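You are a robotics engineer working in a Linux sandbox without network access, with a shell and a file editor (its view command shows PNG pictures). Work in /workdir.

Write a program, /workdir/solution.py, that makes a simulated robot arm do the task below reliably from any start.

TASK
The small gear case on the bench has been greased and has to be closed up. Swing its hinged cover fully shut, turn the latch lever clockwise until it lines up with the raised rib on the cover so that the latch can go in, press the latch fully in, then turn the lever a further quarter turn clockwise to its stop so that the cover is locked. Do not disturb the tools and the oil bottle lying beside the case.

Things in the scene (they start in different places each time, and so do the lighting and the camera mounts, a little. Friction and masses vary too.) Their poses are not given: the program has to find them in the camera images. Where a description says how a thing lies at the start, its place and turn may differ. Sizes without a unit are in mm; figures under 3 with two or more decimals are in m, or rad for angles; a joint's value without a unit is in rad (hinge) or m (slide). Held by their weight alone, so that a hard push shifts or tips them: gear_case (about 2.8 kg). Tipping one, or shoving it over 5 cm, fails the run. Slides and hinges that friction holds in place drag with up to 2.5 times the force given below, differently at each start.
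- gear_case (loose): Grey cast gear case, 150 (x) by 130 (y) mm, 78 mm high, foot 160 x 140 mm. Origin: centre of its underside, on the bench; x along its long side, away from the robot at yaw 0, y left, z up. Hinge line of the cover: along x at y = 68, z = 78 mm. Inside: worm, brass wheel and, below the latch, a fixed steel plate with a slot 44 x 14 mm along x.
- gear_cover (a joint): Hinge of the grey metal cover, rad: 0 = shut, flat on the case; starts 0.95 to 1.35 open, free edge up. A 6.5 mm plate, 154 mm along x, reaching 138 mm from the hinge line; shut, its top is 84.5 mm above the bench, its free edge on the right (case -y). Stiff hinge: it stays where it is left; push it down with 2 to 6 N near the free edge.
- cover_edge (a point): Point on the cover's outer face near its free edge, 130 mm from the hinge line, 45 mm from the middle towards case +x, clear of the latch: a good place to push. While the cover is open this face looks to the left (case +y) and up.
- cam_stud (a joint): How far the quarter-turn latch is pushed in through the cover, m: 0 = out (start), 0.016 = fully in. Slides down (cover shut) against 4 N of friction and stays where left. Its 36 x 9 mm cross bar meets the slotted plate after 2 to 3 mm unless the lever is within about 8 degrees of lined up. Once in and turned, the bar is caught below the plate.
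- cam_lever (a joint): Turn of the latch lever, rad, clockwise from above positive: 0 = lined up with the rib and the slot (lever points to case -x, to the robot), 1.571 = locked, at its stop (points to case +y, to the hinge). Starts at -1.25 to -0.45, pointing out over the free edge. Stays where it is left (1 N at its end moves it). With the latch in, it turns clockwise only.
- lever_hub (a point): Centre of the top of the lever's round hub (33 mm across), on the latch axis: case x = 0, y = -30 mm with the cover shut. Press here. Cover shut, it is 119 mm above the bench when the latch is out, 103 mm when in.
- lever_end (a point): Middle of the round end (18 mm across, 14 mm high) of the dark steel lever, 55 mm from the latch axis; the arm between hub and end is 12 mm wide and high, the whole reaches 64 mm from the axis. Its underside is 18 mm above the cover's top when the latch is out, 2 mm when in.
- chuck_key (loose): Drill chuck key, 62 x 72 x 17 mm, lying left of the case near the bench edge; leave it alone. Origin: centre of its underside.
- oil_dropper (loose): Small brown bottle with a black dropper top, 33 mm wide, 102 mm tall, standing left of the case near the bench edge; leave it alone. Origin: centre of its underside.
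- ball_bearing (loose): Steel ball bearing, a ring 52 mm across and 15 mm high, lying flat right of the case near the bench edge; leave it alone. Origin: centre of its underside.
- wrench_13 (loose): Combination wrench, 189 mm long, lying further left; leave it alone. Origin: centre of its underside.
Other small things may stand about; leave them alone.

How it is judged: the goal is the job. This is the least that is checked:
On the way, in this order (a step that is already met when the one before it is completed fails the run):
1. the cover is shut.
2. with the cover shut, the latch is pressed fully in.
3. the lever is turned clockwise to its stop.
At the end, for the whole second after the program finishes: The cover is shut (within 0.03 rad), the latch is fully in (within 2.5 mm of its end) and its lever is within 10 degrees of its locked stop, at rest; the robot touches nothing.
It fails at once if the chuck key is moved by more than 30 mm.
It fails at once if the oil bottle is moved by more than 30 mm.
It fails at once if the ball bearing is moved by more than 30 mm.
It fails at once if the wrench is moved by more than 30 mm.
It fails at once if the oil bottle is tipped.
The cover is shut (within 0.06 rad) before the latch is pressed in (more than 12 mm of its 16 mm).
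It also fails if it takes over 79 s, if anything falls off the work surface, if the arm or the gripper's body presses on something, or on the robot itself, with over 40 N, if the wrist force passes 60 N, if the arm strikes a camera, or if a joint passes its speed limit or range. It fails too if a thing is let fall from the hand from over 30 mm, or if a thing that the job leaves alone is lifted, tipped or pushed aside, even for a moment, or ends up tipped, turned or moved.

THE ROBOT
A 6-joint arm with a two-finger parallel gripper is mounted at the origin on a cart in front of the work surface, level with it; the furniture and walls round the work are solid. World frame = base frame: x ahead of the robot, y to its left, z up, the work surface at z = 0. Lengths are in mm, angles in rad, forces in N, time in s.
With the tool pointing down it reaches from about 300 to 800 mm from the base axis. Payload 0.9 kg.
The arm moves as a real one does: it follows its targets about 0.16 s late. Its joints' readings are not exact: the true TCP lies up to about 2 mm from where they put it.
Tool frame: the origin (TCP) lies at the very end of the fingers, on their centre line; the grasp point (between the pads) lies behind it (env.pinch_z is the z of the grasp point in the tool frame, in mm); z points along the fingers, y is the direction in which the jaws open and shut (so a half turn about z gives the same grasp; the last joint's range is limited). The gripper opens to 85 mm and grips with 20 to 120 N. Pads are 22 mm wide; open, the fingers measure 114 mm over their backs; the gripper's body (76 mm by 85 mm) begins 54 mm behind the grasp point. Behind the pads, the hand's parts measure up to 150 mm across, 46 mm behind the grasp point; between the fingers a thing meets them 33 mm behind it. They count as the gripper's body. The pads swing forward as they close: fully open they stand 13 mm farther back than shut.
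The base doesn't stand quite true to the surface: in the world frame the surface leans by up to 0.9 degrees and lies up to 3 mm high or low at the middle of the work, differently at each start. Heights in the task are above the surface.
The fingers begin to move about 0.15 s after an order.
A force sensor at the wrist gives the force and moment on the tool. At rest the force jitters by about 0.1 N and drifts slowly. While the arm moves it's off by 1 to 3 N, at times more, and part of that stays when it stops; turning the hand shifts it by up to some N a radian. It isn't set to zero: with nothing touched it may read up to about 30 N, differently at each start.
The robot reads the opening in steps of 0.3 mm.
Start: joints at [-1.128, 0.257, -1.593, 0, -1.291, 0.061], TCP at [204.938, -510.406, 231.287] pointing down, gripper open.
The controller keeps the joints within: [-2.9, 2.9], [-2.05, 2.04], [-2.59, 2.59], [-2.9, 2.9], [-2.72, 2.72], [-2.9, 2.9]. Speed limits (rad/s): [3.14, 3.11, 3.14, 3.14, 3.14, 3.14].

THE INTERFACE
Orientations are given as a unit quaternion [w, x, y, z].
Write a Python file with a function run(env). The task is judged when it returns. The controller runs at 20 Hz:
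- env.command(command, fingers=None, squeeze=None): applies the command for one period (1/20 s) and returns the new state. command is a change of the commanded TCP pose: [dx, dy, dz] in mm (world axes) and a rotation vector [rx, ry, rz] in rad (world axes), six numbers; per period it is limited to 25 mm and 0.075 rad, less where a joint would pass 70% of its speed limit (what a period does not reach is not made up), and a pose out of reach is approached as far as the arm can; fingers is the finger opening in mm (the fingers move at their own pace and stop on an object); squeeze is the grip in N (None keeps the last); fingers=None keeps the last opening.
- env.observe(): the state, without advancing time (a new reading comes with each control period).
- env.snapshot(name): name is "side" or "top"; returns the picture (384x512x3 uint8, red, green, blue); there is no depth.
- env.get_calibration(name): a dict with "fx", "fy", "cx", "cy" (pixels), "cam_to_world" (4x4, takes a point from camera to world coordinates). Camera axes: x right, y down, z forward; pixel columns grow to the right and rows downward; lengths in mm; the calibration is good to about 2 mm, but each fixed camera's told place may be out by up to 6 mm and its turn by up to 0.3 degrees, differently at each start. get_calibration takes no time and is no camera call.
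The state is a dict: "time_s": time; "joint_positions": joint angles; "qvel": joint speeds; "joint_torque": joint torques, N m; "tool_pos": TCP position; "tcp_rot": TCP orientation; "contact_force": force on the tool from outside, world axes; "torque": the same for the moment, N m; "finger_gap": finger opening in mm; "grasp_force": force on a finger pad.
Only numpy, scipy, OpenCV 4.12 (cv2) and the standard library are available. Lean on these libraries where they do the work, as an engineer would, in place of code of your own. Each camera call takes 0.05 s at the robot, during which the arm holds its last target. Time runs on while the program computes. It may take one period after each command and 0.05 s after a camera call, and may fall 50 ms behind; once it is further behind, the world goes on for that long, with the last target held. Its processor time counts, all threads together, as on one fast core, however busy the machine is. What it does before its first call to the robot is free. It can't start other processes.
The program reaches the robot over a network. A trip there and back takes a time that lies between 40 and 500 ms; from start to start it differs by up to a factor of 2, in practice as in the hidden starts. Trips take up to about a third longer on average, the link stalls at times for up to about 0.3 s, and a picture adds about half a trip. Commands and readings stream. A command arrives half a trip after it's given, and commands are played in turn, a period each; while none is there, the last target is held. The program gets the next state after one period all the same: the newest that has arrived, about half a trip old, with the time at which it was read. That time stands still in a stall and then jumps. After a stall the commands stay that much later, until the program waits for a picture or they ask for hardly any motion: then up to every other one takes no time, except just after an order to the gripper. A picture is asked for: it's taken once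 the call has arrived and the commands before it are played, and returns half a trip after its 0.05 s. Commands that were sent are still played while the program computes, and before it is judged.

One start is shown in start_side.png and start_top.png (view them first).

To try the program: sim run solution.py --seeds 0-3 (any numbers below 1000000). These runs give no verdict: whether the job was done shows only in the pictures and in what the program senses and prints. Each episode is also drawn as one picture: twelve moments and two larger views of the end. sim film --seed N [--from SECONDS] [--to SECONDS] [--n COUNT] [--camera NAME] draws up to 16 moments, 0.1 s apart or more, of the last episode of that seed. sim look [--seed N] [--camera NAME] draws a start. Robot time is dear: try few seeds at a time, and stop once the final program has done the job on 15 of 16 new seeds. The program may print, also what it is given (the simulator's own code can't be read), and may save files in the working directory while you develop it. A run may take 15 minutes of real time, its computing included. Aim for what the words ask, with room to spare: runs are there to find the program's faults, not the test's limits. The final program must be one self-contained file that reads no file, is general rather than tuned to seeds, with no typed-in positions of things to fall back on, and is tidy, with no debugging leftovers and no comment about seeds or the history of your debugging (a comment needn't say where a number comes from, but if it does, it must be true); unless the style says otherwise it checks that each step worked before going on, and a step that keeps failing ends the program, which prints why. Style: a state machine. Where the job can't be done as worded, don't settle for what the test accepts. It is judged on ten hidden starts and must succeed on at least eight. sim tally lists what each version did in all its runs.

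View /workdir/start_side.png

View /workdir/start_top.png

```bash
cd /workdir; ls -la; sim --help; sim run --help; sim look --help; sim film --help; nproc; python3 -c "import cv2,scipy,numpy;print(cv2.__version__,scipy.__version__,numpy.__version__)"
```

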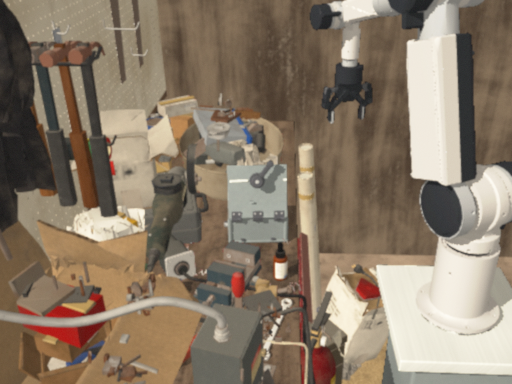

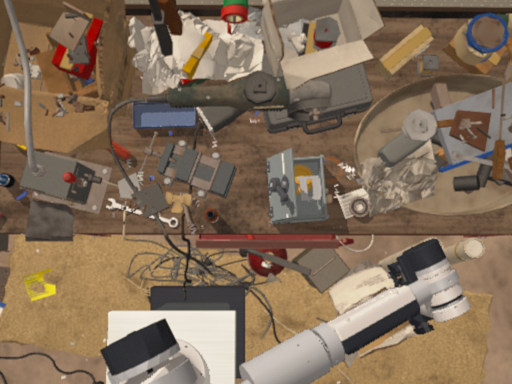

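```text
total 596
drwxr-xr-x  3 agent agent   4096 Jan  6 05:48 .
drwxr-xr-x 23 root  root    4096 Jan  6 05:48 ..
drwxr-xr-x  2 agent agent   4096 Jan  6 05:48 pics
-rw-r--r--  1 agent agent 284124 Jan  1  1970 start_side.png
-rw-r--r--  1 agent agent 308302 Jan  1  1970 start_top.png
usage: sim [-h] {run,look,film,tally} ...

positional arguments:
  {run,look,film,tally}

options:
  -h, --help            show this help message and exit
usage: sim run [-h] [--seeds SEEDS] [--film] program

positional arguments:
  program

options:
  -h, --help     show this help message and exit
  --seeds SEEDS
  --film
usage: sim look [-h] [--seed SEED] [--camera CAMERA]

options:
  -h, --help       show this help message and exit
  --seed SEED
  --camera CAMERA
usage: sim film [-h] [--seed SEED] [--from START] [--to STOP] [--n N]
                [--camera CAMERA]

options:
  -h, --help       show this help message and exit
  --seed SEED
  --from START
  --to STOP
  --n N
  --camera CAMERA
4
4.12.0 1.16.1 2.3.5
```

```bash
cd /workdir; mkdir -p dev data; cat > dev/cap.py <<'E'
import numpy as np, pickle, time, os, glob
def run(env):
    d={}
    s=env.observe(); print(s, env.pinch_z)
    for n in ("top","side"):
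        d[n]=env.snapshot(n); d[n+'_cal']=env.get_calibration(n); print(d[n+'_cal'])
        print(env.observe()['time_s'])
    d['top2']=env.snapshot('top')
    import hashlib
    pickle.dump(d,open('/workdir/data/cap_%s.pkl'%hashlib.md5(np.asarray(d['top_cal']['cam_to_world']).tobytes()).hexdigest()[:6],'wb'))
    print([a for a in dir(env) if not a.startswith('_')])
E
time sim run dev/cap.py --seeds 0-1; ls data pics; sim look --seed 2; ls pics
python3 -c "
import cv2
a=cv2.imread('start_side.png')[140:290,190:330];b=cv2.imread('start_top.png')[115:265,230:370]
cv2.imwrite('z.png',cv2.resize(cv2.hconcat([a,b]),None,fx=6,fy=6,interpolation=cv2.INTER_CUBIC))"
```

View /workdir/z.png

```text
seed 0: ran (1.77 s)
  peaks (forces smoothed over 0.04 s; joint_speed as a share of its limit): {'wrist_N': 0.03, 'joint_speed': 0.0}
  printed:
    {'time_s': 0.0, 'joint_positions': array([-1.12839901e+00,  2.57654113e-01, -1.59396649e+00,  6.96281227e-05,
           -1.29110170e+00,  6.05956429e-02]), 'qvel': array([ 1.94736473e-03, -1.13500998e-03, -5.03406825e-03, -1.43864303e-03,
           -1.04097448e-03, -2.39697163e-05]), 'joint_torque': array([-7.94708497e-02, -2.04582013e+01,  1.29167466e+01, -5.91074973e-01,
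            6.44984666e-03,  6.71146009e-03]), 'tool_pos': array([ 204.8240558 , -510.11665849,  230.73856098]), 'tcp_rot': array([-3.16235322e-04,  8.28424621e-01, -5.60100283e-01, -4.69189289e-04]), 'contact_force': array([  6.27071333,  12.06625585, -20.21186742]), 'torque': array([ 0.39062172, -0.01886759,  0.11099852]), 'grasp_force': 0.0, 'finger_gap': 85.53999999999999} -18.700000000000003
    {'fx': 581.3325546868715, 'fy': 581.3325546868715, 'cx': 257.82869044414934, 'cy': 186.1155377726465, 'cam_to_world': array([[ 2.64922045e-03, -9.92642263e-01,  1.21055030e-01,
             3.06072132e+02],
           [-9.99976093e-01, -1.85649389e-03,  6.66079566e-03,
            -2.03619390e+02],
           [-6.38704935e-03, -1.21069782e-01, -9.92623450e-01,
             1.45872745e+03],
           [ 0.00000000e+00,  0.00000000e+00,  0.00000000e+00,
             1.00000000e+00]])}
    0.125
    {'fx': 529.2890415546719, 'fy': 529.2890415546719, 'cx': 247.1071132946303, 'cy': 189.97391543173615, 'cam_to_world': array([[-9.98240089e-01, -1.79601713e-02,  5.65168729e-02,
             3.70959527e+02],
           [-5.81173286e-02,  4.85828716e-01, -8.72119736e-01,
             9.37656276e+02],
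           [-1.17941000e-02, -8.73869493e-01, -4.86017498e-01,
             8.00189969e+02],
           [ 0.00000000e+00,  0.00000000e+00,  0.00000000e+00,
             1.00000000e+00]])}
    0.275
    ['MotionError', 'command', 'get_calibration', 'observe', 'pinch_z', 'snapshot']
seed 1: ran (1.74 s)
  peaks (forces smoothed over 0.04 s; joint_speed as a share of its limit): {'wrist_N': 0.06, 'joint_speed': 0.0}
  printed:
    {'time_s': 0.0, 'joint_positions': array([-1.12840601e+00,  2.57657694e-01, -1.59395233e+00,  6.38149852e-05,
           -1.29110001e+00,  6.06009377e-02]), 'qvel': array([-0.00058956,  0.00068168, -0.00299184,  0.0002094 ,  0.00418581,
            0.00308795]), 'joint_torque': array([ 2.45601731e-01, -2.05525811e+01,  1.67725038e+01, -5.59371427e-01,
            1.97314739e-02,  1.56119275e-02]), 'tool_pos': array([ 204.82176727, -510.12481376,  230.7431417 ]), 'tcp_rot': array([-3.10711774e-04,  8.28421632e-01, -5.60104711e-01, -4.65333539e-04]), 'contact_force': array([  1.8007179 , -11.49317133,  -5.21163509]), 'torque': array([0.03716037, 0.00463938, 0.01785342]), 'grasp_force': 0.0, 'finger_gap': 85.53999999999999} -18.700000000000003
    {'fx': 581.3325546868715, 'fy': 581.3325546868715, 'cx': 257.82869044414934, 'cy': 186.1155377726465, 'cam_to_world': array([[-1.91643317e-02, -9.96241603e-01,  8.44712766e-02,
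             3.23506676e+02],
           [-9.99799279e-01,  1.86018132e-02, -7.44140299e-03,
            -2.00938712e+02],
           [ 5.84211634e-03, -8.45969310e-02, -9.96398128e-01,
             1.45303470e+03],
           [ 0.00000000e+00,  0.00000000e+00,  0.00000000e+00,
             1.00000000e+00]])}
    0.1167
    {'fx': 529.2890415546719, 'fy': 529.2890415546719, 'cx': 247.1071132946303, 'cy': 189.97391543173615, 'cam_to_world': array([[-9.99092029e-01, -2.57598442e-02,  3.39344527e-02,
             3.98413074e+02],
           [-4.22275780e-02,  4.93070792e-01, -8.68963765e-01,
             9.49955697e+02],
           [ 5.65228373e-03, -8.69607741e-01, -4.93710875e-01,
             8.10762679e+02],
           [ 0.00000000e+00,  0.00000000e+00,  0.00000000e+00,
             1.00000000e+00]])}
    0.2583
    ['MotionError', 'command', 'get_calibration', 'observe', 'pinch_z', 'snapshot']
2 run
data:
cap_209dd9.pkl
cap_f47eb9.pkl

pics:
picture: /workdir/pics/look_1.png
look_1.png

real	0m12.080s
user	0m0.040s
sys	0m0.000s
```

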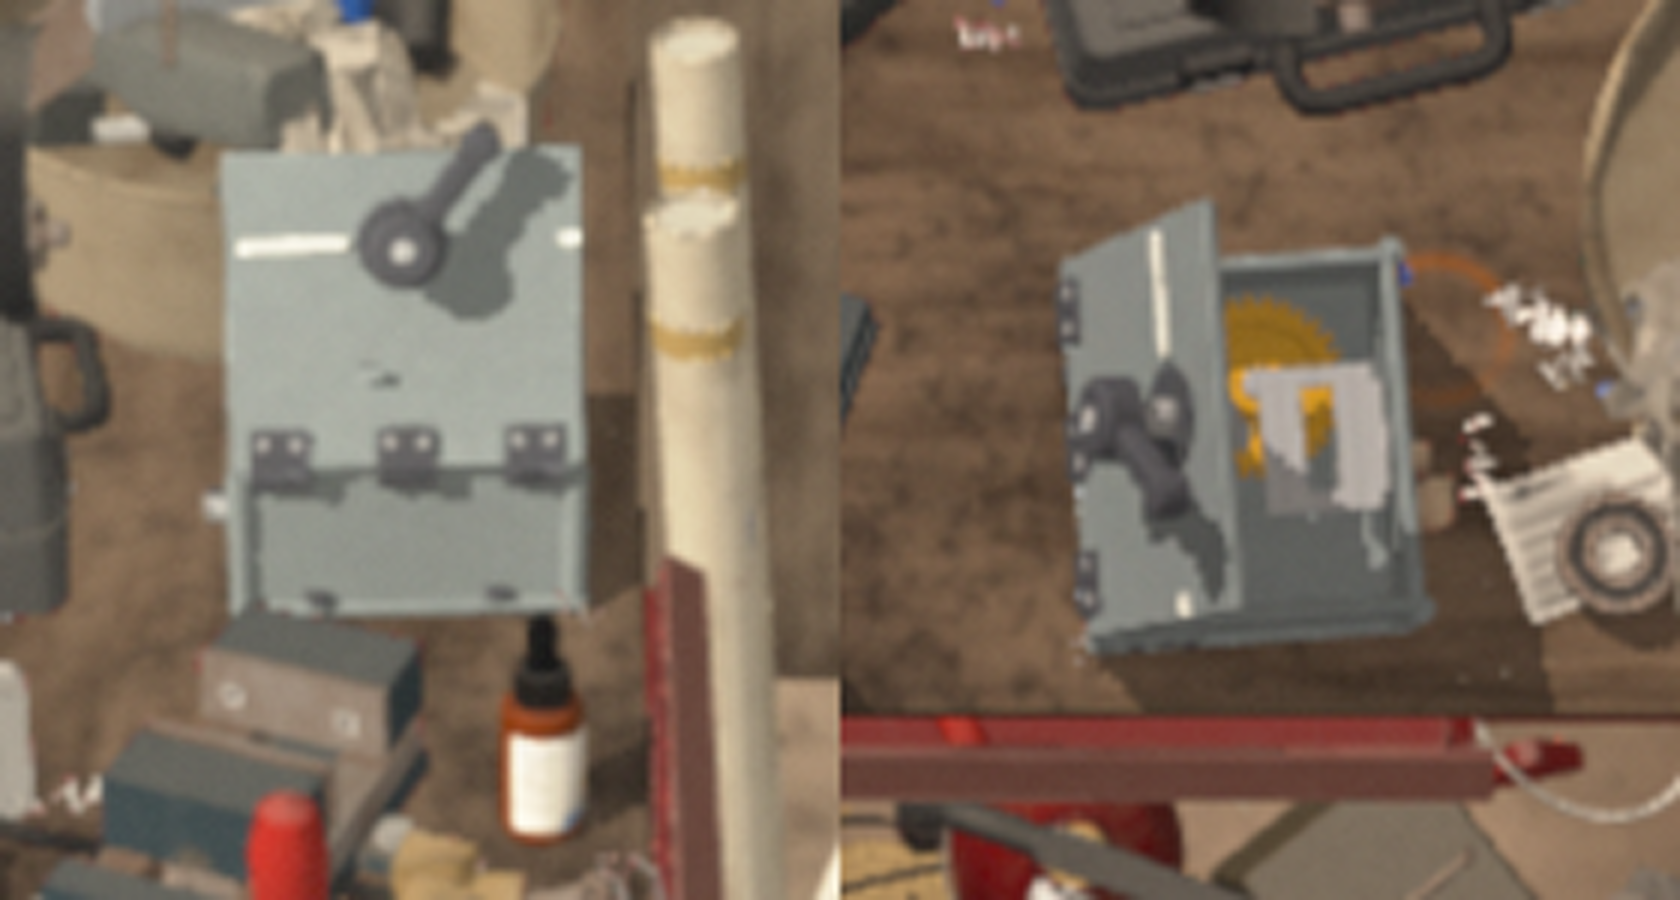

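```bash
cd /workdir; cat > dev/cap.py <<'E'
import numpy as np, pickle, glob
def run(env):
    d={}
    for n in ("top","side"):
        d[n]=env.snapshot(n); d[n+'_cal']=env.get_calibration(n)
    import hashlib
    k=hashlib.md5(np.asarray(d['top_cal']['cam_to_world']).tobytes()).hexdigest()[:6]
    pickle.dump(d,open('/workdir/data/cap_%s.pkl'%k,'wb')); print(k)
E
sim run dev/cap.py --seeds 2-11 | grep -v peaks| tr '\n' ' '; ls -tr data
cat > dev/mont.py <<'E'
import cv2,pickle,glob,os,numpy as np
fs=sorted(glob.glob('data/cap_*'),key=os.path.getmtime)
t=[]
for f in fs:
    d=pickle.load(open(f,'rb'))
    t.append(np.hstack([d['side'][120:290,170:340],d['top'][105:275,210:380]]))
m=np.vstack([np.hstack(t[i:i+3]) for i in range(0,12,3)])
cv2.imwrite('z.png',cv2.resize(m[:,:,::-1],None,fx=2,fy=2,interpolation=cv2.INTER_CUBIC))
E
python3 dev/mont.py
```

View /workdir/z.png

View /workdir/pics/look_1.png

```text
seed 2: ran (1.64 s)   printed:     1470dd seed 3: ran (1.54 s)   printed:     71d1b5 seed 4: ran (1.62 s)   printed:     808c52 seed 5: ran (1.57 s)   printed:     a67e09 seed 6: ran (1.61 s)   printed:     8182da seed 7: ran (1.6 s)   printed:     aced1c seed 8: ran (1.55 s)   printed:     69944c seed 9: ran (1.55 s)   printed:     f6c246 seed 10: ran (1.57 s)   printed:     47caed seed 11: ran (1.57 s)   printed:     515f13 10 run cap_f47eb9.pkl
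cap_209dd9.pkl
cap_1470dd.pkl
cap_71d1b5.pkl
cap_a67e09.pkl
cap_808c52.pkl
cap_8182da.pkl
cap_aced1c.pkl
cap_f6c246.pkl
cap_69944c.pkl
cap_515f13.pkl
cap_47caed.pkl
```

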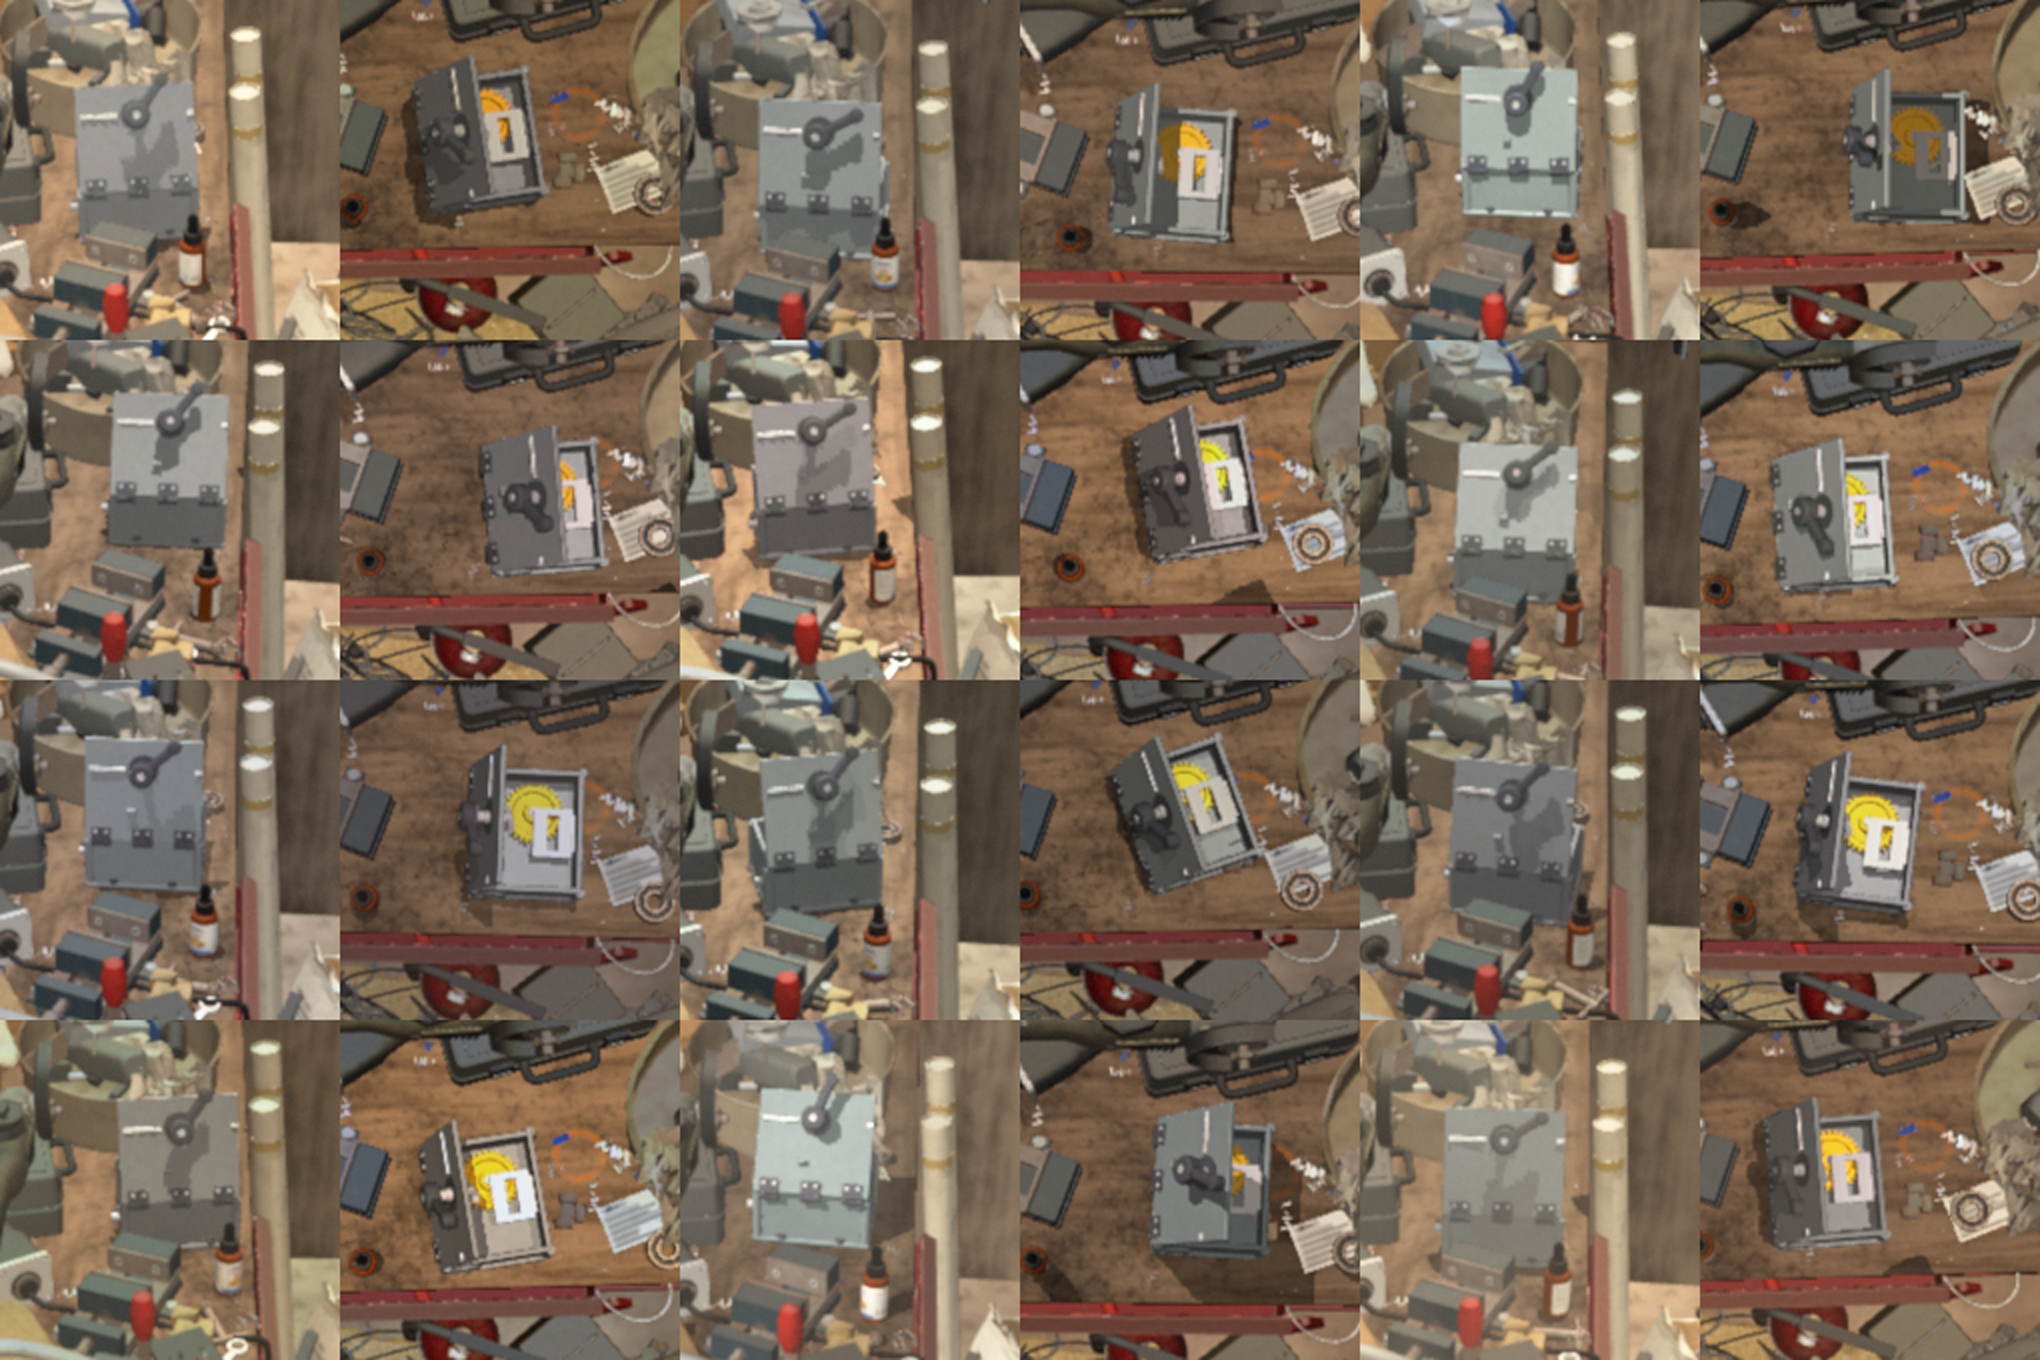

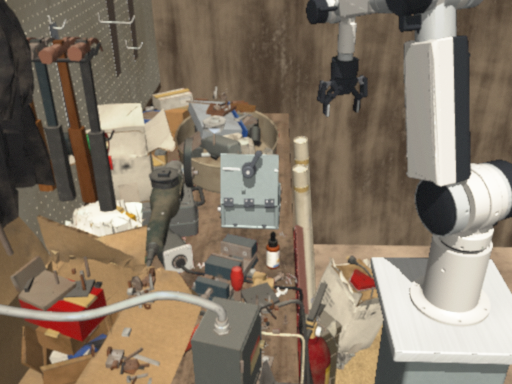

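```bash
cd /workdir; cat > dev/vis.py <<'E'
import cv2
import numpy as np
from scipy.optimize import minimize
from scipy.spatial.transform import Rotation

cv2.setNumThreads(1)

# Gear case (mm, rad). Cover coordinates: x along the hinge, r from the hinge line, n off the inner face.
HINGE_Y, HINGE_Z = 68.0, 78.0
COVER_HALF_X, COVER_REACH, COVER_THICK = 77.0, 138.0, 6.5
LATCH_R, LATCH_TRAVEL = 98.0, 16.0
HUB_RADIUS, HUB_HEIGHT = 16.5, 34.5  # height of its top over the cover's top, latch out
LEVER_LENGTH, LEVER_MID_HEIGHT = 55.0, 25.0
LOCKED = np.pi / 2

# Entries of a scene vector: the case's pose, its three joints, and how far the side camera's
# picture is shifted (pixels) against the top camera's, both being a little off their told poses.
X, Y, Z, YAW, COVER, LEVER, LATCH, SHIFT_U, SHIFT_V = range(9)
CASE, LID, HANDLE = range(3)
DARK, ANY, BRIGHT = -1, 0, 1


def line(part, start, end, inward, shade, count, weight=1.0):
    """Edge samples, one per row: part, point, tangent, inward direction, shade inside, weight."""
    start, end = np.array(start, float), np.array(end, float)
    tangent = (end - start) / np.linalg.norm(end - start)
    return [[part, *(start + (end - start) * (i + 0.5) / count), *tangent, *inward, shade, weight]
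            for i in range(count)]


def arc(part, centre, radius, first, last, count, weight=1.0):
    """Edge samples round a dark disc."""
    return [[part, centre[0] + radius * np.cos(a), centre[1] + radius * np.sin(a), centre[2],
             -np.sin(a), np.cos(a), 0, -np.cos(a), -np.sin(a), 0, DARK, weight]
            for a in np.linspace(first, last, count)]


def edge_model(camera):
    """The edges of the gear case that this camera can see."""
    w, r, n = COVER_HALF_X, COVER_REACH, COVER_THICK
    rows = line(LID, (-w, r, n), (w, r, n), (0, -1, 0), ANY, 20)
    for s in (-1, 1):
        rows += line(LID, (s * w, 0, n), (s * w, r, n), (-s, 0, 0), ANY, 18)
        rows += line(LID, (30, LATCH_R + 3 * s, n + 1), (70, LATCH_R + 3 * s, n + 1), (0, -s, 0), BRIGHT, 8)
        rows += line(LID, (-74, LATCH_R + 3 * s, n + 1), (-68, LATCH_R + 3 * s, n + 1), (0, -s, 0), BRIGHT, 2)
        rows += line(HANDLE, (19, 6 * s, 0), (46, 6 * s, 0), (0, -s, 0), DARK, 7)
    for x in (-54, 0, 54):
        rows += line(LID, (x - 11, 16, n + 2), (x + 11, 16, n + 2), (0, -1, 0), DARK, 4)
        for s in (-1, 1):
            rows += line(LID, (x + 13 * s, 0, n + 2), (x + 13 * s, 14, n + 2), (-s, 0, 0), DARK, 3)
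    rows += arc(HANDLE, (0, 0, 1), HUB_RADIUS, 0.7, 2 * np.pi - 0.7, 16)
    rows += arc(HANDLE, (LEVER_LENGTH, 0, 0), 9, -1.9, 1.9, 9)
    if camera == "top":
        rows += line(CASE, (-72, -66, HINGE_Z), (72, -66, HINGE_Z), (0, 1, 0), ANY, 14)
        for s in (-1, 1):
            rows += line(CASE, (75 * s, -62, HINGE_Z), (75 * s, 0, HINGE_Z), (-s, 0, 0), ANY, 7)
    else:
        for s in (-1, 1):
            rows += line(CASE, (76 * s, 66, 10), (76 * s, 66, 70), (-s, 0, 0), ANY, 6)
    return np.array(rows)


def to_world(scenes, part, points):
    """World positions (scenes, points, 3) of points that are each fixed to a part."""
    s = np.atleast_2d(scenes).T[:, :, None]
    a, b, c = np.atleast_2d(points).T
    cos, sin = np.cos(s[LEVER]), np.sin(s[LEVER])
    handle, case = part == HANDLE, part == CASE
    x = np.where(handle, -a * cos - b * sin, a)
    r = np.where(handle, LATCH_R - a * sin + b * cos, b)
    n = np.where(handle, COVER_THICK + LEVER_MID_HEIGHT - s[LATCH] + c, c)
    cos, sin = np.cos(s[COVER]), np.sin(s[COVER])
    y = np.where(case, b, HINGE_Y - r * cos + n * sin)
    z = np.where(case, c, HINGE_Z + r * sin + n * cos)
    cos, sin = np.cos(s[YAW]), np.sin(s[YAW])
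    return np.stack([s[X] + x * cos - y * sin, s[Y] + x * sin + y * cos, s[Z] + z], axis=-1)


class View:
    """One picture, and how well the model's edges lie on its edges."""

    def __init__(self, name, picture, calibration):
        self.name, self.picture = name, picture
        self.model = edge_model(name)
        self.focal = np.array([calibration["fx"], calibration["fy"]])
        self.centre = np.array([calibration["cx"], calibration["cy"]])
        self.pose = np.asarray(calibration["cam_to_world"], float)
        self.log = np.log(picture.astype(np.float32) + 12)
        self.maps = {}

    def project(self, points):
        local = (points - self.pose[:3, 3]) @ self.pose[:3, :3]
        return local[..., :2] / local[..., 2:] * self.focal + self.centre

    def gradients(self, blur):
        """Brightness gradient and colour structure tensor, with colour differences stressed."""
        if blur not in self.maps:
            image = cv2.GaussianBlur(self.log, (0, 0), blur)
            grey = image.mean(axis=2, keepdims=True)
            image = np.dstack([grey, 1.5 * (image - grey)])
            gx, gy = (cv2.Scharr(image, -1, *d, scale=np.hypot(blur, 1) / 32) for d in ((1, 0), (0, 1)))
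            tensor = np.dstack([(a * b).sum(axis=2) for a, b in ((gx, gx), (gx, gy), (gy, gy))])
            self.maps[blur] = np.dstack([gx[..., 0], gy[..., 0]]), tensor
        return self.maps[blur]

    def pixels(self, scenes, rows):
        """Pixel positions of the edge samples and their inward normals in the picture."""
        part, point = rows[:, 0], rows[:, 1:4]
        points = np.vstack([point, point + rows[:, 4:7], point + rows[:, 7:10]])
        at, along, inside = np.split(self.project(to_world(scenes, np.tile(part, 3), points)), 3, axis=1)
        normal = (along - at)[..., ::-1] * (1, -1)
        normal /= np.linalg.norm(normal, axis=-1, keepdims=True) + 1e-9
        normal *= np.sign((normal * (inside - at)).sum(axis=-1, keepdims=True))
        if self.name == "side":
            at = at + np.atleast_2d(scenes)[:, None, SHIFT_U:]
        return at, normal

    def support(self, scenes, blur, rows=None):
        """Mean edge evidence, at most 1, for each scene."""
        rows = self.model if rows is None else rows
        at, normal = self.pixels(scenes, rows)
        g, t = (cv2.remap(m, at.astype(np.float32), None, cv2.INTER_LINEAR) for m in self.gradients(blur))
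        nx, ny = normal[..., 0], normal[..., 1]
        signed = (g[..., 0] * nx + g[..., 1] * ny) * rows[:, 10]
        across = t[..., 0] * nx * nx + 2 * t[..., 1] * nx * ny + t[..., 2] * ny * ny
        lengthwise = t[..., 0] + t[..., 2] - across
        edge = np.where(rows[:, 10] == ANY, np.sqrt(np.abs(across)), signed) - 0.5 * np.sqrt(np.abs(lengthwise))
        return (edge / (np.abs(edge) + 0.08)) @ rows[:, 11] / rows[:, 11].sum()


STEP = np.array([3, 3, 3, 0.04, 0.05, 0.08, 3, 1, 1])


def refine(views, scene, free, blurs):
    """Maximise the edge evidence over the free entries, from coarse to fine."""
    scene = scene.copy()
    probes = np.zeros((2 * len(free) + 1, len(scene)))
    probes[1:, free] = np.vstack([np.eye(len(free)), -np.eye(len(free))]) * 0.15 * STEP[free]

    def cost(values, blur):
        scene[free] = values * STEP[free]
        scenes = scene + probes
        f = 1e-3 * (scenes[:, SHIFT_U:] ** 2).sum(axis=1) - sum(v.support(scenes, blur) for v in views)
        return f.mean(), (f[1:len(free) + 1] - f[len(free) + 1:]) / 0.3

    for blur in blurs:
        best = minimize(cost, scene[free] / STEP[free], args=(blur,), jac=True, method="L-BFGS-B",
                        options={"maxfun": 25, "ftol": 1e-4})
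        scene[free] = best.x * STEP[free]
    return scene, -best.fun / len(views)


def candidates(side, count):
    """Likely places of the open case: its cover is matched all over the side picture."""
    gradient = side.gradients(1.6)[0]
    gradient = gradient / (np.linalg.norm(gradient, axis=2, keepdims=True) + 0.05)
    gx, gy = np.meshgrid(np.arange(300, 800, 5.0), np.arange(-750, 750, 8.0))
    near = (np.hypot(gx, gy) < 800)
    places = np.column_stack([gx[near], gy[near], np.zeros(near.sum())])
    rows = side.model
    rows = rows[(rows[:, 10] != ANY) & ~((rows[:, 0] == HANDLE) & (rows[:, 1] > HUB_RADIUS))][::2]
    found = []
    for yaw in np.arange(-0.6, 0.61, 0.15):
        for cover in (1.0, 1.25):
            scene = np.array([0, 0, 0, yaw, cover, -0.85, 0, 0, 0])
            points = to_world(scene, rows[:, 0], rows[:, 1:4])
            at = side.project(points.astype(np.float32) + places[:, None].astype(np.float32)).astype(np.float32)
            scene[:3] = places.mean(axis=0)
            normal = side.pixels(scene, rows)[1][0] * rows[:, 10:11]
            score = cv2.remap(gradient, at, None, cv2.INTER_LINEAR).reshape(len(places), -1) @ normal.ravel()
            scene[:3] = places[score.argmax()]
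            found.append((score.max(), scene))
    found.sort(key=lambda f: -f[0])
    return [scene for _, scene in found[:count]]


def scan(views, scene, entry, values, blur):
    """The scene with one entry set to the best of the given values."""
    scenes = np.tile(scene, (len(values), 1))
    scenes[:, entry] = values
    return scenes[sum(v.support(scenes, blur) for v in views).argmax()]


def find_open_case(top, side):
    fits = []
    for scene in candidates(side, 4):
        scene = scan([side], scene, LEVER, np.arange(-1.5, 0, 0.05), 1.6)
        scene, _ = refine([side], scene, [X, Y, YAW, COVER, LEVER], [1.6])
        # The side picture fixes the depth poorly: slide the model along it under the top camera.
        offsets = np.mgrid[-12:13:4, -24:25:4, -0.1:0.11:0.1, -0.2:0.21:0.1].reshape(4, -1).T
        scenes = np.tile(scene, (len(offsets), 1))
        scenes[:, [X, Y, YAW, COVER]] += offsets
        hub = to_world(scenes, np.array([HANDLE]), [0, 0, 0])[:, 0]
        scenes[:, SHIFT_U:] = side.project(to_world(scene, np.array([HANDLE]), [0, 0, 0])[0]) - side.project(hub)
        score = sum(v.support(scenes, 1.6, v.model[::3]) for v in (top, side))
        scene = scenes[(score - 1e-3 * (scenes[:, SHIFT_U:] ** 2).sum(axis=1)).argmax()]
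        fits.append(refine([top, side], scene, [X, Y, YAW, COVER, LEVER, SHIFT_U, SHIFT_V], [1.6, 0.7]))
    return max(fits, key=lambda f: f[1]), fits
E
cat > dev/t1.py <<'E'
import sys,pickle,glob,os,time; sys.path.insert(0,'dev')
from vis import *
np.set_printoptions(precision=3,suppress=True,linewidth=150)
def draw(v,sc,k=4,h=55):
    at,_=v.pixels(sc,v.model); at=at[0]; c=at.mean(0).round().astype(int)-h
    im=cv2.resize(v.picture[c[1]:c[1]+2*h,c[0]:c[0]+2*h,::-1],None,fx=k,fy=k,interpolation=cv2.INTER_CUBIC)
    for p in at: cv2.circle(im,tuple(((p-c+.5)*k-.5).round().astype(int)),1,(0,0,255),-1)
    return im
if __name__=='__main__':
  fs=sorted(glob.glob('data/cap_*'),key=os.path.getmtime); T=[];R=[];R2=[]
  for f in fs:
    d=pickle.load(open(f,'rb')); t=time.process_time()
    top,side=[View(n,d[n],d[n+'_cal']) for n in('top','side')]
    (sc,q),fits=find_open_case(top,side)
    print(f[9:15],sc,round(q,3),np.array([f[1] for f in fits]),top.support(sc,.7),side.support(sc,.7),round(time.process_time()-t,2))
    T.append(np.hstack([draw(side,sc,3),draw(top,sc,3)]))
    g=np.mgrid[160:-30:-.25,95:-95:-.25]; P=np.stack([g[1].ravel(),g[0].ravel(),np.full(g[0].size,7.5)],1)
    uv=(side.project(to_world(sc,np.full(len(P),LID),P))[0]+sc[SHIFT_U:]).reshape(*g[0].shape,2).astype(np.float32)
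    R.append(cv2.remap(side.picture,uv,None,cv2.INTER_CUBIC))
  cv2.imwrite('z.png',np.vstack([np.hstack(T[i:i+3]) for i in range(0,12,3)]))
  m=np.mean(R,0).astype(np.uint8)[:,:,::-1].copy()
  for x in range(-80,81,20): cv2.putText(m,str(x),((95-x)*4,750),0,.4,(0,0,255)); cv2.line(m,((95-x)*4,0),((95-x)*4,760),(0,255,255),1)
  for r in range(-20,160,20): cv2.putText(m,str(r),(0,(160-r)*4),0,.4,(0,0,255)); cv2.line(m,(0,(160-r)*4),(760,(160-r)*4),(0,255,255),1)
  cv2.imwrite('z2.png',m)
E
OMP_NUM_THREADS=1 python3 dev/t1.py
```

View /workdir/z.png

View /workdir/z2.png

```text
f47eb9 [ 471.014 -268.288    0.       0.134    1.087   -0.881    0.      -1.36    -1.615] 0.429 [0.429 0.429 0.429 0.429] [0.385] [0.482] 1.67
209dd9 [ 468.745 -267.188    0.      -0.048    1.236   -0.499    0.       2.113    2.473] 0.445 [0.445 0.445 0.445 0.445] [0.355] [0.547] 1.58
1470dd [ 466.587 -350.74     0.      -0.035    1.314   -1.082    0.      -0.747    3.895] 0.423 [0.423 0.423 0.423 0.422] [0.371] [0.493] 1.26
71d1b5 [ 444.458 -344.126    0.       0.02     1.058   -0.893    0.      -0.546    0.294] 0.463 [0.463 0.463 0.463 0.463] [0.374] [0.557] 1.62
a67e09 [ 482.553 -315.87     0.       0.143    1.098   -0.368    0.      -1.457    0.348] 0.463 [0.459 0.462 0.452 0.463] [0.391] [0.541] 1.46
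808c52 [ 458.505 -265.367    0.       0.033    1.005   -0.693    0.      -3.103    0.307] 0.509 [0.509 0.509 0.509 0.509] [0.464] [0.568] 1.37
8182da [ 461.299 -329.984    0.      -0.017    1.359   -0.708    0.      -3.338   -0.335] 0.401 [0.401 0.401 0.401 0.401] [0.284] [0.535] 1.5
aced1c [ 483.188 -321.048    0.       0.298    1.21    -0.754    0.      -1.043   -0.48 ] 0.444 [0.444 0.444 0.444 0.444] [0.363] [0.53] 1.58
f6c246 [ 473.028 -272.776    0.      -0.105    1.345   -0.852    0.       0.735    3.761] 0.387 [0.374 0.387 0.387 0.387] [0.279] [0.513] 1.41
69944c [ 444.916 -287.913    0.       0.125    1.368   -0.914    0.      -1.088   -2.547] 0.385 [0.385 0.383 0.384 0.383] [0.308] [0.478] 1.47
515f13 [ 473.955 -323.456    0.      -0.034    0.987   -1.209    0.      -6.724   -0.06 ] 0.427 [0.427 0.427 0.427 0.427] [0.425] [0.479] 1.45
47caed [ 464.174 -260.694    0.       0.051    1.048   -0.545    0.       0.003    0.177] 0.388 [0.382 0.388 0.348 0.388] [0.321] [0.458] 1.6
```

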